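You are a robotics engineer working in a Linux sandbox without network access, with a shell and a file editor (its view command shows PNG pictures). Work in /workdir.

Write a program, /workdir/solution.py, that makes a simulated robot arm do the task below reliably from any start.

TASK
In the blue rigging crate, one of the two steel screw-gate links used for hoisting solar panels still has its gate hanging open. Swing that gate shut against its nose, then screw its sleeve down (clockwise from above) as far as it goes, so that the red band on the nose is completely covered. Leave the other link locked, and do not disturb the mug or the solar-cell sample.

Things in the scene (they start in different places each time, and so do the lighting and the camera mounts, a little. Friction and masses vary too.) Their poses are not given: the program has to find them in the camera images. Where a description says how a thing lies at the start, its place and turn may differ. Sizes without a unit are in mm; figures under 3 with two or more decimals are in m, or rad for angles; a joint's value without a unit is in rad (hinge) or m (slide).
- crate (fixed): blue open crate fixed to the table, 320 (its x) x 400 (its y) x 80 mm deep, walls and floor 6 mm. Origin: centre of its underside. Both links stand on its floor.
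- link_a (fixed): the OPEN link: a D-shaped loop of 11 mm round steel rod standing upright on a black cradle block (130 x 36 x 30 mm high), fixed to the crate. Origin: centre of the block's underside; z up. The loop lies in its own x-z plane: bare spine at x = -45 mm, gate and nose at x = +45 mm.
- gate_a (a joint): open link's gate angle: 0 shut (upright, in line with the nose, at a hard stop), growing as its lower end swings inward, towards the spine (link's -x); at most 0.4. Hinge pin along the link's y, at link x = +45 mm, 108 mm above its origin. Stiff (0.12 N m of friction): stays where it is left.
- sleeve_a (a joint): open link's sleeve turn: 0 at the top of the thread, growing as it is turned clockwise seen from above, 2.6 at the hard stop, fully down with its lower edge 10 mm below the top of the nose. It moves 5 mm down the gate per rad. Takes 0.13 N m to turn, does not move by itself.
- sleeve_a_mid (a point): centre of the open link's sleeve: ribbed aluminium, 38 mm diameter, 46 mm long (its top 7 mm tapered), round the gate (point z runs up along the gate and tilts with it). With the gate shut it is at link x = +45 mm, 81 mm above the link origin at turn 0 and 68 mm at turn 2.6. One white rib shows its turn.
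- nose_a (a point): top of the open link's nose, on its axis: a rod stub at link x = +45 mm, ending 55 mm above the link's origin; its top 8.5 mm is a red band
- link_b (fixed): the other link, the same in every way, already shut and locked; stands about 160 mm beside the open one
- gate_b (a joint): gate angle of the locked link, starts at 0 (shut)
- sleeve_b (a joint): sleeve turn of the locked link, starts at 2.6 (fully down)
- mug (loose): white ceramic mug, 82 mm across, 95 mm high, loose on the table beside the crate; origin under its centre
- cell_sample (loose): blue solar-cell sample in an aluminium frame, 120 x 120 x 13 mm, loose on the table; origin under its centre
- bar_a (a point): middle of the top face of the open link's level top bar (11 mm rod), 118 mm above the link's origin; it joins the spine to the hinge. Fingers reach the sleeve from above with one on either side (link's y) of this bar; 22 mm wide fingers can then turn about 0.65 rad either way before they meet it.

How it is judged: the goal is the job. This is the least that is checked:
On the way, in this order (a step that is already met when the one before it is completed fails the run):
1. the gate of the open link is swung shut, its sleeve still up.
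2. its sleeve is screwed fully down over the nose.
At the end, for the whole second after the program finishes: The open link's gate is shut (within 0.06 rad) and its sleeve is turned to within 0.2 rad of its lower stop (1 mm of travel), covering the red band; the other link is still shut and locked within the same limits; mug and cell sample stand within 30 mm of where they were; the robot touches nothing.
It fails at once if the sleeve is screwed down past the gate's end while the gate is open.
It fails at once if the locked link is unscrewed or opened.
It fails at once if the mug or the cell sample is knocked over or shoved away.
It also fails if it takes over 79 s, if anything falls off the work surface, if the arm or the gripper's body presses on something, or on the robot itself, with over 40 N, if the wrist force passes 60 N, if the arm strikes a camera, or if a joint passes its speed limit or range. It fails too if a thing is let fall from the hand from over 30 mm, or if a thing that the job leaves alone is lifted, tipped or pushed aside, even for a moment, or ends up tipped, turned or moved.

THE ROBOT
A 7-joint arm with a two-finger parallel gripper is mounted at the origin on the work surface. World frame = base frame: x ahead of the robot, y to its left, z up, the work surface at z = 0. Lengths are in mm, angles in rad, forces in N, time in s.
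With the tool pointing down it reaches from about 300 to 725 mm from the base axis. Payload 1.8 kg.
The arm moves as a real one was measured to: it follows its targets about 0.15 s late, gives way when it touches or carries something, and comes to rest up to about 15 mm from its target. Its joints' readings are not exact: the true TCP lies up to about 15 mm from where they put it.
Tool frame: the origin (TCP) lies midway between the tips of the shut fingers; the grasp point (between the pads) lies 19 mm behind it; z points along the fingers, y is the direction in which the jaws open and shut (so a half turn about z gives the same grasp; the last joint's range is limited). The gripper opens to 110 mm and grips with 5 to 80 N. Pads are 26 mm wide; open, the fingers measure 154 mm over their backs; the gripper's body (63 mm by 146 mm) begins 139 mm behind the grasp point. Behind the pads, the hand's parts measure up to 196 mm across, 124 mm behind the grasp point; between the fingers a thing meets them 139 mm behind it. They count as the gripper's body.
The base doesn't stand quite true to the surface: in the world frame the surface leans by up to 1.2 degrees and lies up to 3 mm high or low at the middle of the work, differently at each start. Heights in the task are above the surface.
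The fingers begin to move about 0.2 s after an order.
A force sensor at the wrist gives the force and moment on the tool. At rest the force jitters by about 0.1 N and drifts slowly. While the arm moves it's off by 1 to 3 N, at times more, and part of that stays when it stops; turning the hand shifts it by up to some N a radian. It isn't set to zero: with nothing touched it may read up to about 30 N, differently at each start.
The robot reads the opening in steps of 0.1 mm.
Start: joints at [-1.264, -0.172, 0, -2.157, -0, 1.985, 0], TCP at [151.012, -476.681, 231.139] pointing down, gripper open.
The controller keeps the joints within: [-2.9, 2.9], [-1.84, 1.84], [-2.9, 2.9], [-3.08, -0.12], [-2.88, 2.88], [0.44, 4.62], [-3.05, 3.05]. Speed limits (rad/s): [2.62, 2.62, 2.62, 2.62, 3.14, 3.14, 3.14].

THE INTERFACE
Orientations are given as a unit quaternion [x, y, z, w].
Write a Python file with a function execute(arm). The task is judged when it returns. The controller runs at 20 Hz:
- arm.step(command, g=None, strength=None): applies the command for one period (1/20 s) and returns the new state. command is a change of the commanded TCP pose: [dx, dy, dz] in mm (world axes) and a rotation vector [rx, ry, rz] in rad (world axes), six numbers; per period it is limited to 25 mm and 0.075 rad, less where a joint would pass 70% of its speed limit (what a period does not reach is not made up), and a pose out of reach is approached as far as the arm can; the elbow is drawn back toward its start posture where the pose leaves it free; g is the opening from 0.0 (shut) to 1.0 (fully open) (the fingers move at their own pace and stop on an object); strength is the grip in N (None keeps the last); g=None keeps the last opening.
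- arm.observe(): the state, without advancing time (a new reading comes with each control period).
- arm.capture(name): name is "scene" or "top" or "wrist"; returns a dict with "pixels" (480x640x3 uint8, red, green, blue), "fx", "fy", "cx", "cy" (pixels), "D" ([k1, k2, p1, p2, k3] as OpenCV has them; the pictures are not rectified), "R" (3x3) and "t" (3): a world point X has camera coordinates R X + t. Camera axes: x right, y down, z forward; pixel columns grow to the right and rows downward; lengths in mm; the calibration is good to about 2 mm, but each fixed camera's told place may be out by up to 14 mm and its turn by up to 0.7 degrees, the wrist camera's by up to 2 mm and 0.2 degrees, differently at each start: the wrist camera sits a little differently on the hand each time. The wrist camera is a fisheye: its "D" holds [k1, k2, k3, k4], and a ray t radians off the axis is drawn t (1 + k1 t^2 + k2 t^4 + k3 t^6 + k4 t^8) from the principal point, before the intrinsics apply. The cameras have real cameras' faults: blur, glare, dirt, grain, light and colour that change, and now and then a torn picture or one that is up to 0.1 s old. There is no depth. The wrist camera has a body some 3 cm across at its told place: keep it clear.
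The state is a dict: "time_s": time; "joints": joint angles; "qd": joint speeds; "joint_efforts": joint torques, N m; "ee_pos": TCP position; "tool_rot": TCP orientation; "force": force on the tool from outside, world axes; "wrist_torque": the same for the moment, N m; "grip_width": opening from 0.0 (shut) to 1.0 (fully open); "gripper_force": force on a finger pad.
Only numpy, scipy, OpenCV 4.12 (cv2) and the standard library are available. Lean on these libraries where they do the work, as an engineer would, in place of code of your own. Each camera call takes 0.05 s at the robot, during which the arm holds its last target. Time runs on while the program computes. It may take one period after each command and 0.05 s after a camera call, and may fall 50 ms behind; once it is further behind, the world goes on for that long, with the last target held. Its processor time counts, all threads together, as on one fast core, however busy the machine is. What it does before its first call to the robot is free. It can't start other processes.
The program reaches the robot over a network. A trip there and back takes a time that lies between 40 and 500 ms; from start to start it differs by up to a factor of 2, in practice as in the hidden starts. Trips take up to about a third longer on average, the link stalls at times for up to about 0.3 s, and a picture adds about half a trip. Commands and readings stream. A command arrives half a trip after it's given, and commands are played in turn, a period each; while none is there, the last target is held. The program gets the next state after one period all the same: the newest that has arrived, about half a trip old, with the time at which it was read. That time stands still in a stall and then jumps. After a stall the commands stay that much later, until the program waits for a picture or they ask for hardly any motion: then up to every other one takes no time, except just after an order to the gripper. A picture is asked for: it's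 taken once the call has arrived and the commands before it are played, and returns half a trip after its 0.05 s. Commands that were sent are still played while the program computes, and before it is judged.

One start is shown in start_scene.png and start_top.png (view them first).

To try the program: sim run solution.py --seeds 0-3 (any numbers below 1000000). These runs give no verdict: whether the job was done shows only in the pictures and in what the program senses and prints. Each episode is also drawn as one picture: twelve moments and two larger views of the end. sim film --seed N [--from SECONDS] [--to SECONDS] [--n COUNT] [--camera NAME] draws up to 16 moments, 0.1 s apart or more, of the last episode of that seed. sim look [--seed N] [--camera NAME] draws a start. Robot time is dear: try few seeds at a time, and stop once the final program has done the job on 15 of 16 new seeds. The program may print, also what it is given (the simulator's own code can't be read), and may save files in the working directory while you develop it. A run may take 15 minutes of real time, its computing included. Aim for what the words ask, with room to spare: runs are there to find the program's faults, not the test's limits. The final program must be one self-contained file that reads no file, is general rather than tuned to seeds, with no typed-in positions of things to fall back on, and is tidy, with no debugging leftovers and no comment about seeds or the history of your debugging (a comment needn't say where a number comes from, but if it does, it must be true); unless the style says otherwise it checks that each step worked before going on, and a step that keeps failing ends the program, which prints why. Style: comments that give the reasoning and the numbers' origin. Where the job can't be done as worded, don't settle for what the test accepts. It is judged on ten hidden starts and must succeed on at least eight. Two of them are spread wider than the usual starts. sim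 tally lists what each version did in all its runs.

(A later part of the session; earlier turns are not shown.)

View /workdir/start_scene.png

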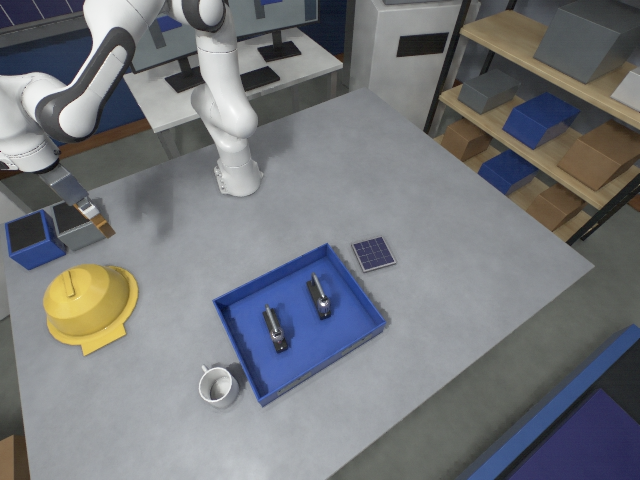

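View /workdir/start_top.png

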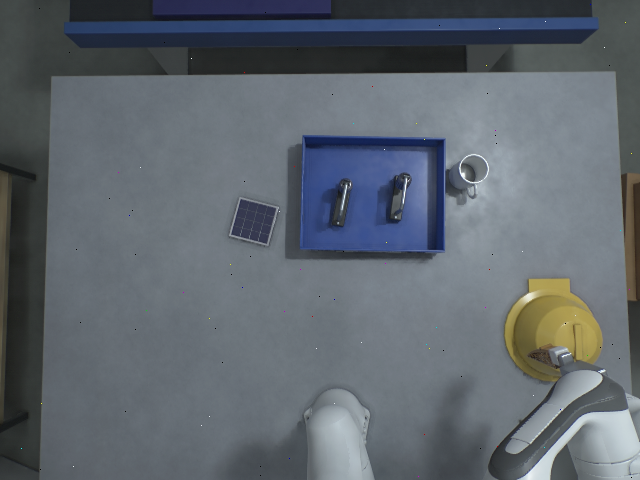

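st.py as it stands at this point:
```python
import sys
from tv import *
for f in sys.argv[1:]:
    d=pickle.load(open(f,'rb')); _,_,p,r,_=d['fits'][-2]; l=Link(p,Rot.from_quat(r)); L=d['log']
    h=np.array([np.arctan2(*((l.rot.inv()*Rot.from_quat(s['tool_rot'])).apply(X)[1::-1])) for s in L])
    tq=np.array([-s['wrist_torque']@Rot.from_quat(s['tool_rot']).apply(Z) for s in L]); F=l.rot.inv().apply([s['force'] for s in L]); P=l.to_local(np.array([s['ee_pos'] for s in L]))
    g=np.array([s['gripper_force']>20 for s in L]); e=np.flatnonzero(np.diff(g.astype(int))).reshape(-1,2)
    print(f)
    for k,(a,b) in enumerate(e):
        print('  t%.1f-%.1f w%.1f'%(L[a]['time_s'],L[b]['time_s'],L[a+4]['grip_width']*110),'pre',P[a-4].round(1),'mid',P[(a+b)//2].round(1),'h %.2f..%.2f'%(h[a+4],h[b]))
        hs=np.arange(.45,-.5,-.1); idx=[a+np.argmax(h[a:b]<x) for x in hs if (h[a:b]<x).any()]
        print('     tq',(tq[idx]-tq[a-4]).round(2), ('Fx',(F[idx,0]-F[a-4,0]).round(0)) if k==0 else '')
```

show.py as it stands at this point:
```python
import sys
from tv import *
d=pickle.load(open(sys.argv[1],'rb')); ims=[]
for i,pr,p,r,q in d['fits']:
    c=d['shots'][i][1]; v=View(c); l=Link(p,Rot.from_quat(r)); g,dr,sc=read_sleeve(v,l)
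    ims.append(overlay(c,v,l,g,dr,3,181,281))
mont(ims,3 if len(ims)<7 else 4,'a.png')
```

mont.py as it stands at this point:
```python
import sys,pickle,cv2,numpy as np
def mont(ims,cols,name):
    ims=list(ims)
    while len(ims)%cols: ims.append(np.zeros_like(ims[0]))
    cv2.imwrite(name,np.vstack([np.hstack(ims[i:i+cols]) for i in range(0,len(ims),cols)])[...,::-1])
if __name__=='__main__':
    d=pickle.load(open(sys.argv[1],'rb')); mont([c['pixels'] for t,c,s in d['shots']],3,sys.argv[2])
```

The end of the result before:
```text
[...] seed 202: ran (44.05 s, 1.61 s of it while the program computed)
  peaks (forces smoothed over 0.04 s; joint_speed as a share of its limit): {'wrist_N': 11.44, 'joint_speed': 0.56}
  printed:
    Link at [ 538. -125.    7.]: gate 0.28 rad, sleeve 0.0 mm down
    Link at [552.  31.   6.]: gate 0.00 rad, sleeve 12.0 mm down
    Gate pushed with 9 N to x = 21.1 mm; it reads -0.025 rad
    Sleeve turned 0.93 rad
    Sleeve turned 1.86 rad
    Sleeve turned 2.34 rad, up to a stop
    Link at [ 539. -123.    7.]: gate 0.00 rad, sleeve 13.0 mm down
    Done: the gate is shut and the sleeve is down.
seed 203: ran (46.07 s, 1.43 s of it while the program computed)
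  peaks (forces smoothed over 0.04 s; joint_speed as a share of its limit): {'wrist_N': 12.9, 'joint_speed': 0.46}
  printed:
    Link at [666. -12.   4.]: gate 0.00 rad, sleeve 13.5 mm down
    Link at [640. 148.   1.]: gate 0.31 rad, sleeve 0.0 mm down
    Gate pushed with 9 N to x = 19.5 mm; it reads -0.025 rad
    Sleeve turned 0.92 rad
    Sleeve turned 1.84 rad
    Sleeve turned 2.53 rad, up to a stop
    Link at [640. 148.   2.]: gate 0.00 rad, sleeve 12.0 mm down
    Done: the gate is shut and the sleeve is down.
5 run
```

```bash
cd /workdir; sim run solution.py --seeds 204-209 | grep -v -e drawn -e printed
```

```text
seed 204: ran (44.59 s, 1.52 s of it while the program computed)
  peaks (forces smoothed over 0.04 s; joint_speed as a share of its limit): {'wrist_N': 11.99, 'joint_speed': 0.53}
    Link at [630. -20.   3.]: gate 0.00 rad, sleeve 13.0 mm down
    Link at [575. 133.   4.]: gate 0.19 rad, sleeve 0.0 mm down
    Gate pushed with 9 N to x = 19.6 mm; it reads -0.005 rad
    Sleeve turned 0.92 rad
    Sleeve turned 1.84 rad
    Sleeve turned 2.49 rad, up to a stop
    Link at [575. 133.   5.]: gate 0.00 rad, sleeve 10.5 mm down
    Done: the gate is shut and the sleeve is down.
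seed 205: ran (43.35 s, 1.52 s of it while the program computed)
  peaks (forces smoothed over 0.04 s; joint_speed as a share of its limit): {'wrist_N': 13.11, 'joint_speed': 0.53}
    Link at [ 533. -255.   11.]: gate 0.00 rad, sleeve 13.0 mm down
    Link at [ 557. -106.   10.]: gate 0.32 rad, sleeve 0.0 mm down
    Gate pushed with 9 N to x = 17.9 mm; it reads -0.005 rad
    Sleeve turned 0.93 rad
    Sleeve turned 1.87 rad
    Sleeve turned 2.19 rad, up to a stop
    Link at [ 544. -103.    4.]: gate 0.00 rad, sleeve 10.0 mm down
    Done: the gate is shut and the sleeve is down.
seed 206: ran (48.32 s, 1.51 s of it while the program computed)
  peaks (forces smoothed over 0.04 s; joint_speed as a share of its limit): {'wrist_N': 12.38, 'joint_speed': 0.54}
    Link at [584. -64.   8.]: gate 0.18 rad, sleeve 0.0 mm down
    Link at [599.  91.   8.]: gate 0.00 rad, sleeve 12.0 mm down
    Gate pushed with 9 N to x = 18.4 mm; it reads -0.035 rad
    Sleeve turned 0.92 rad
    Sleeve turned 1.85 rad
    Sleeve turned 2.18 rad, up to a stop
    Link at [584. -64.   8.]: gate 0.00 rad, sleeve 14.0 mm down
    Done: the gate is shut and the sleeve is down.
seed 207: ran (41.28 s, 1.58 s of it while the program computed)
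  peaks (forces smoothed over 0.04 s; joint_speed as a share of its limit): {'wrist_N': 11.95, 'joint_speed': 0.46}
    Link at [ 415. -149.    6.]: gate 0.24 rad, sleeve 0.0 mm down
    Link at [497. -16.   6.]: gate 0.00 rad, sleeve 14.5 mm down
    Gate pushed with 9 N to x = 17.1 mm; it reads 0.005 rad
    Sleeve turned 0.95 rad
    Sleeve turned 1.90 rad
    Sleeve turned 2.63 rad, up to a stop
    Link at [ 429. -154.   13.]: gate 0.00 rad, sleeve 11.0 mm down
    Done: the gate is shut and the sleeve is down.
seed 208: ran (43.98 s, 1.59 s of it while the program computed)
  peaks (forces smoothed over 0.04 s; joint_speed as a share of its limit): {'wrist_N': 13.99, 'joint_speed': 0.53}
    Link at [505. -18.  12.]: gate 0.20 rad, sleeve 0.0 mm down
    Link at [505. 155.  13.]: gate 0.00 rad, sleeve 12.0 mm down
    Gate pushed with 10 N to x = 18.9 mm; it reads -0.035 rad
    Sleeve turned 0.96 rad
    Sleeve turned 1.87 rad
    Sleeve turned 2.14 rad, up to a stop
    Link at [507. -17.  13.]: gate 0.00 rad, sleeve 13.0 mm down
    Done: the gate is shut and the sleeve is down.
seed 209: ran (45.04 s, 1.48 s of it while the program computed)
  peaks (forces smoothed over 0.04 s; joint_speed as a share of its limit): {'wrist_N': 12.68, 'joint_speed': 0.52}
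    Link at [568.   6.  12.]: gate 0.23 rad, sleeve 0.0 mm down
    Link at [556. 173.  11.]: gate 0.00 rad, sleeve 11.5 mm down
    Gate pushed with 9 N to x = 19.6 mm; it reads -0.025 rad
    Sleeve turned 0.95 rad
    Sleeve turned 1.88 rad
    Sleeve turned 2.18 rad, up to a stop
    Link at [568.   7.  13.]: gate 0.00 rad, sleeve 12.5 mm down
    Done: the gate is shut and the sleeve is down.
6 run
```

```bash
cd /workdir; cat solution.py devtail.py > dev.py; sim run dev.py --seeds 205 | tee o.txt | grep -v fit; f=$(grep -o 'data/r_[0-9]*.pkl' o.txt); python3 st.py $f; python3 show.py $f; sim run solution.py --seeds 210-215 | grep -v -e drawn -e printed; sim tally | tail -3
```

View /workdir/a.png

```text
seed 205: ran (46.63 s, 1.99 s of it while the program computed)
  peaks (forces smoothed over 0.04 s; joint_speed as a share of its limit): {'wrist_N': 13.17, 'joint_speed': 0.53}
  printed:
      3.8 Link at [ 533. -255.   11.]: gate 0.00 rad, sleeve 13.0 mm down
      6.1 Link at [ 557. -105.   11.]: gate 0.32 rad, sleeve 0.0 mm down
     18.8 Gate pushed with 9 N to x = 17.5 mm; it reads 0.005 rad
     28.2 Sleeve turned 0.90 rad
     35.7 Sleeve turned 1.77 rad
     41.7 Sleeve turned 2.07 rad, up to a stop
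     44.4 Link at [ 544. -103.    5.]: gate 0.00 rad, sleeve 11.5 mm down
     44.4 Done: the gate is shut and the sleeve is down.
    data/r_7726.pkl sleeve scores [0.77 0.21 0.71 0.18 0.78 0.24]
seed 205 drawn, picture: /workdir/pics/film_42_205.png
1 run
data/r_7726.pkl
  t22.3-28.0 w35.1 pre [47.1 -0.6 59. ] mid [47.9 -2.7 56.7] h 0.49..-0.47
     tq [ 0.11  0.1   0.09  0.07  0.05  0.04  0.02 -0.   -0.01 -0.05] ('Fx', array([-6., -6., -5., -6., -6., -6., -6., -6., -6., -6.]))
  t30.8-35.5 w35.2 pre [43.  -1.5 54.7] mid [44.4 -2.7 55.2] h 0.51..-0.45
     tq [ 0.15  0.12  0.11  0.07  0.05  0.03 -0.01 -0.02 -0.05] 
  t39.5-41.5 w35.2 pre [47.2 -0.6 49.2] mid [47.1 -0.8 48.9] h 0.52..-0.05
     tq [0.1  0.07 0.34 0.68 0.69] 
seed 210: ran (39.91 s, 1.48 s of it while the program computed)
  peaks (forces smoothed over 0.04 s; joint_speed as a share of its limit): {'wrist_N': 11.73, 'joint_speed': 0.54}
    Link at [472. -89.   1.]: gate 0.30 rad, sleeve 0.0 mm down
    Link at [473.  75.  -0.]: gate 0.00 rad, sleeve 14.5 mm down
    Gate pushed with 9 N to x = 20.3 mm; it reads -0.000 rad
    Sleeve turned 0.90 rad
    Sleeve turned 1.83 rad
    Sleeve turned 2.24 rad, up to a stop
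    Link at [472. -90.   2.]: gate 0.00 rad, sleeve 11.0 mm down
    Done: the gate is shut and the sleeve is down.
seed 211: ran (39.8 s, 1.55 s of it while the program computed)
  peaks (forces smoothed over 0.04 s; joint_speed as a share of its limit): {'wrist_N': 11.94, 'joint_speed': 0.51}
    Link at [520.  -0.   8.]: gate 0.00 rad, sleeve 12.0 mm down
    Link at [431. 141.  10.]: gate 0.27 rad, sleeve 0.0 mm down
    Gate pushed with 9 N to x = 19.4 mm; it reads -0.035 rad
    Sleeve turned 0.96 rad
    Sleeve turned 1.91 rad
    Sleeve turned 2.46 rad, up to a stop
    Link at [417. 134.   2.]: gate 0.00 rad, sleeve 13.0 mm down
    Done: the gate is shut and the sleeve is down.
seed 212: ran (44.81 s, 1.52 s of it while the program computed)
  peaks (forces smoothed over 0.04 s; joint_speed as a share of its limit): {'wrist_N': 12.25, 'joint_speed': 0.55}
    Link at [ 467. -177.    7.]: gate 0.25 rad, sleeve 0.0 mm down
    Link at [433. -28.   6.]: gate 0.00 rad, sleeve 14.5 mm down
    Gate pushed with 9 N to x = 22.0 mm; it reads -0.025 rad
    Sleeve turned 0.94 rad
    Sleeve turned 1.85 rad
    Sleeve turned 2.52 rad, up to a stop
    Link at [ 483. -173.   16.]: gate 0.00 rad, sleeve 13.5 mm down
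    Done: the gate is shut and the sleeve is down.
seed 213: ran (42.66 s, 1.51 s of it while the program computed)
  peaks (forces smoothed over 0.04 s; joint_speed as a share of its limit): {'wrist_N': 12.13, 'joint_speed': 0.63}
    Link at [546. -60.   0.]: gate 0.00 rad, sleeve 11.5 mm down
    Link at [606. 102.   2.]: gate 0.21 rad, sleeve 0.0 mm down
    Gate pushed with 9 N to x = 20.5 mm; it reads -0.040 rad
    Sleeve turned 0.95 rad
    Sleeve turned 1.90 rad
    Sleeve turned 2.50 rad, up to a stop
    Link at [607. 101.   4.]: gate 0.00 rad, sleeve 12.0 mm down
    Done: the gate is shut and the sleeve is down.
seed 214: ran (53.16 s, 3.06 s of it while the program computed)
  peaks (forces smoothed over 0.04 s; joint_speed as a share of its limit): {'wrist_N': 12.84, 'joint_speed': 0.5}
    Link at [ 667. -155.   11.]: gate 0.22 rad, sleeve 0.0 mm down
    Link at [603. -10.   4.]: gate 0.00 rad, sleeve 10.5 mm down
    Gate pushed with 9 N to x = 19.2 mm; it reads -0.035 rad
    Sleeve turned 0.88 rad
    Sleeve turned 1.80 rad
    Sleeve turned 2.24 rad, up to a stop
    Trying again: the wrist camera can't make out the link
    Stopped: the wrist camera can't make out the link
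seed 215: ran (43.78 s, 1.5 s of it while the program computed)
  peaks (forces smoothed over 0.04 s; joint_speed as a share of its limit): {'wrist_N': 12.99, 'joint_speed': 0.49}
    Link at [ 572. -183.   10.]: gate 0.00 rad, sleeve 13.0 mm down
    Link at [564. -21.   9.]: gate 0.28 rad, sleeve 0.0 mm down
    Gate pushed with 9 N to x = 19.2 mm; it reads -0.030 rad
    Sleeve turned 0.96 rad
    Sleeve turned 1.88 rad
    Sleeve turned 2.16 rad, up to a stop
    Link at [563. -20.  10.]: gate 0.00 rad, sleeve 14.0 mm down
    Done: the gate is shut and the sleeve is down.
6 run
version 6, solution.py: 16 runs, on seeds 100-115; peak wrist force 33 N, highest fall 0 mm, largest shift of a thing to be left alone 0 mm
version 7, solution.py as it stands: 17 runs, on seeds 111,200-215; peak wrist force 14 N, highest fall 0 mm, largest shift of a thing to be left alone 0 mm
version 8, dev.py: 1 runs, on seeds 205; peak wrist force 13 N, highest fall 0 mm, largest shift of a thing to be left alone 0 mm
```

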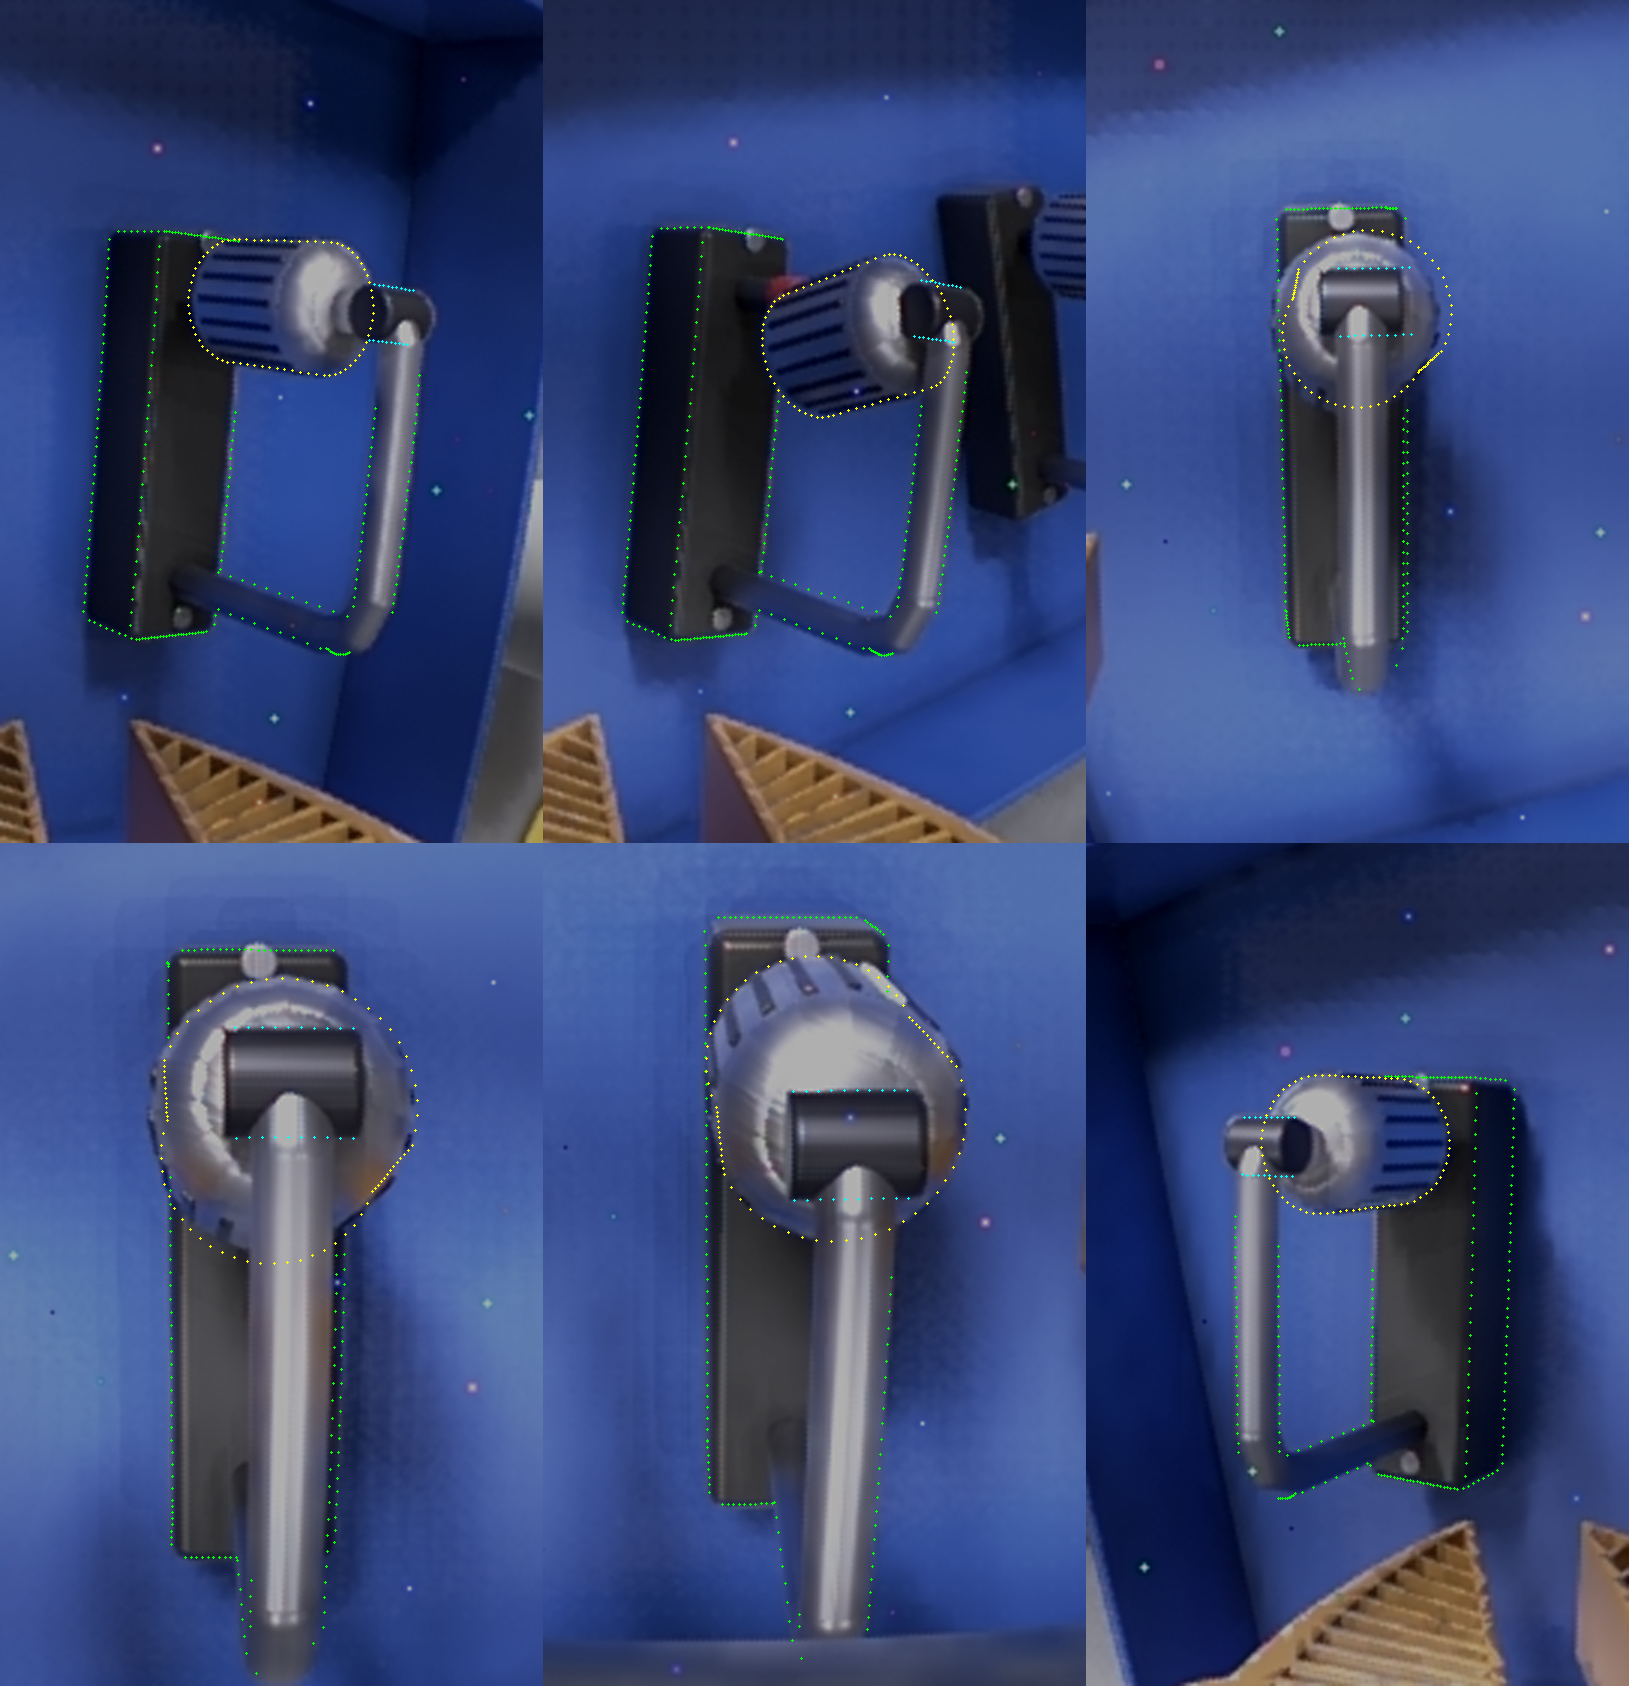

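```bash
cd /workdir; python3 - <<'E'
import cv2,glob,os
from mont import mont
ims=[]
for s in range(200,216):
    f=sorted(glob.glob(f'pics/film_*_{s}.png'),key=os.path.getmtime)[0]; im=cv2.imread(f)[735:945,150:450]
    im=cv2.resize(im,None,fx=1.65,fy=1.65,interpolation=cv2.INTER_CUBIC); cv2.putText(im,str(s),(5,20),0,.7,(0,255,255),2); ims.append(im[...,::-1])
mont(ims,4,'b.png')
E
cp pics/film_*_214.png a.png; sed -n 1,20p solution.py; grep -n -i -e seed -e debug -e 'open(' solution.py
```

View /workdir/a.png

View /workdir/b.png

```text
"""Shut the gate of the open screw-gate link and screw its sleeve down.

1. The top camera finds both links roughly. A slanted wrist picture of each tells which is open.
2. The hand comes down astride the open link. An outline model, fitted to wrist pictures, gives the
   link's pose in the frame of the arm's own readings, so that their error cancels.
3. The fingers, nearly shut round the top bar, push the sleeve out from inside the loop until the
   gate's hard stop is felt. They don't grip, so the sleeve isn't turned while the gate is open.
4. The sleeve is gripped and turned in strokes that clear the top bar, until its stop is felt.
5. A last slanted picture confirms that the gate is shut and the sleeve is down.

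Units: mm, rad, N, N m, s. "Task" marks numbers from the task's description, "pictures" those read
off wrist pictures, and "measured" those seen in trial runs.
"""
from collections import deque

import cv2
import numpy as np
from numpy.polynomial import polynomial
from scipy.optimize import least_squares
from scipy.spatial.transform import Rotation as Rot
```

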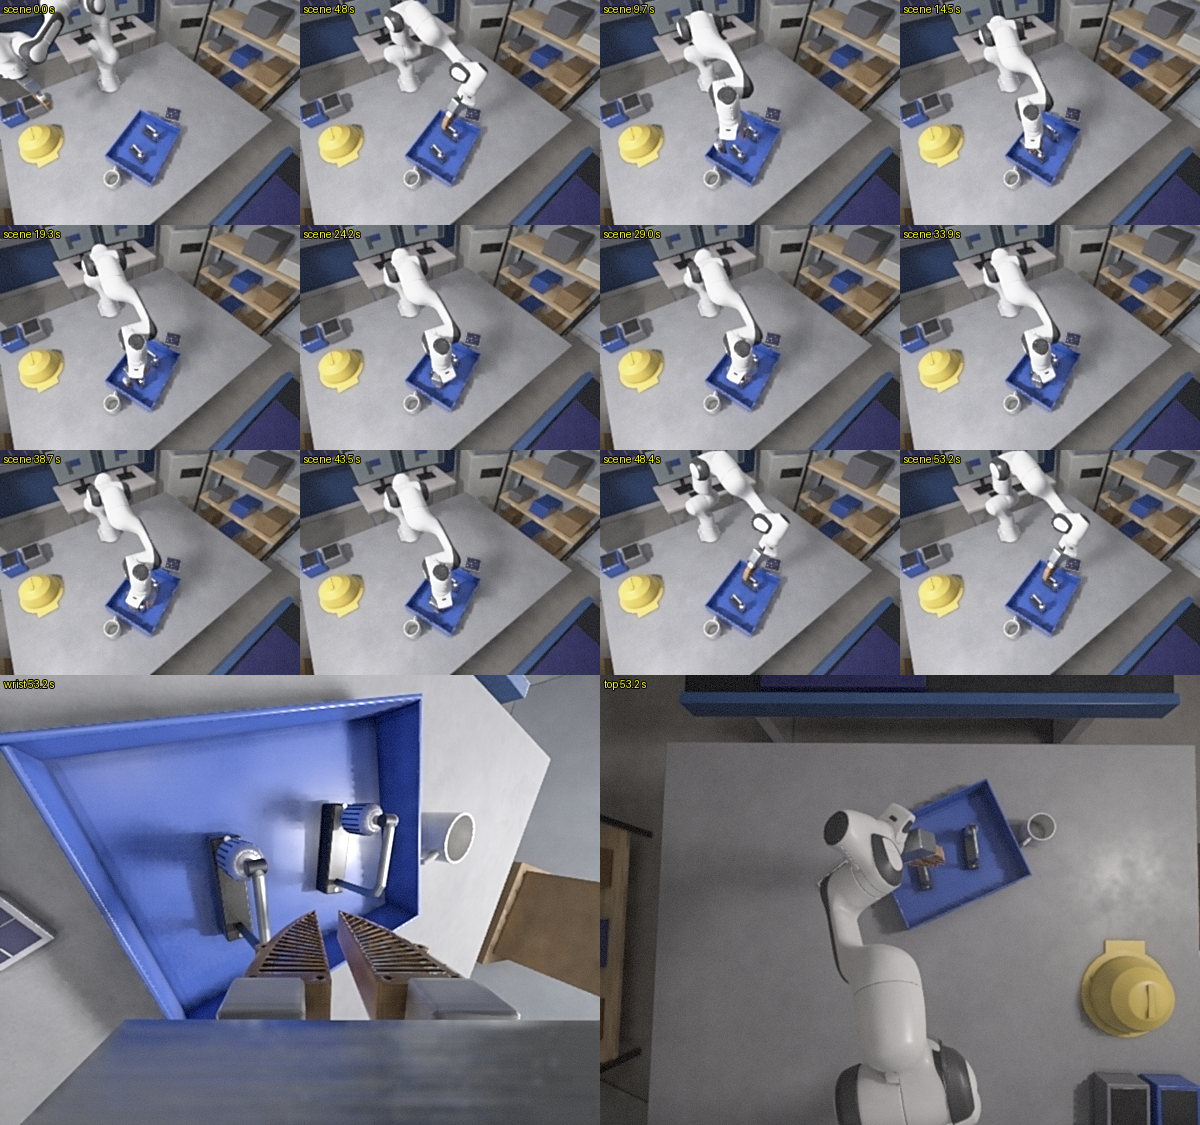

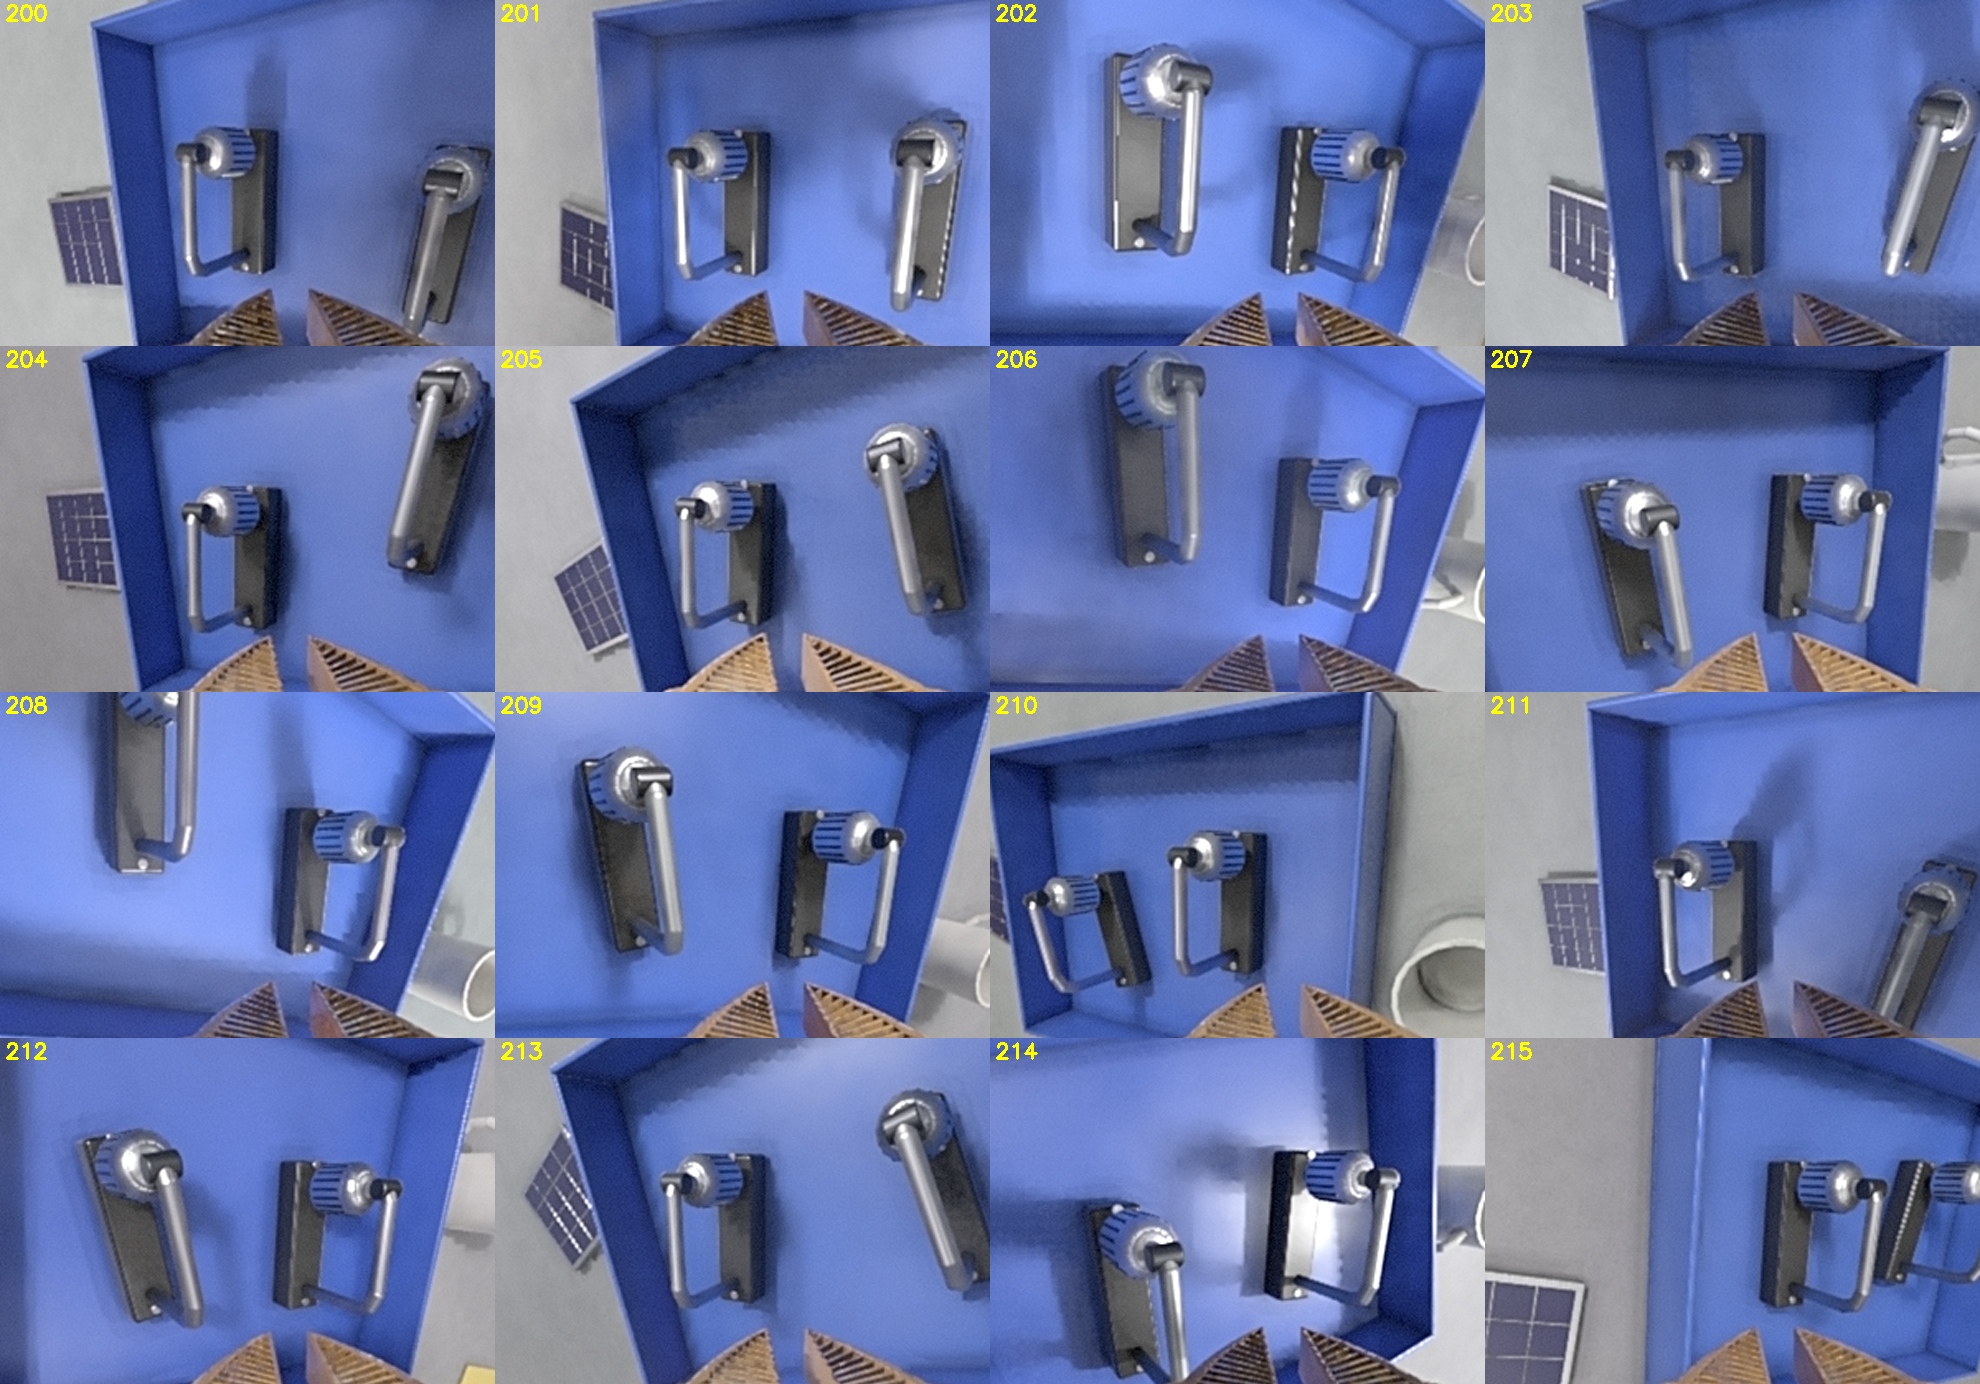

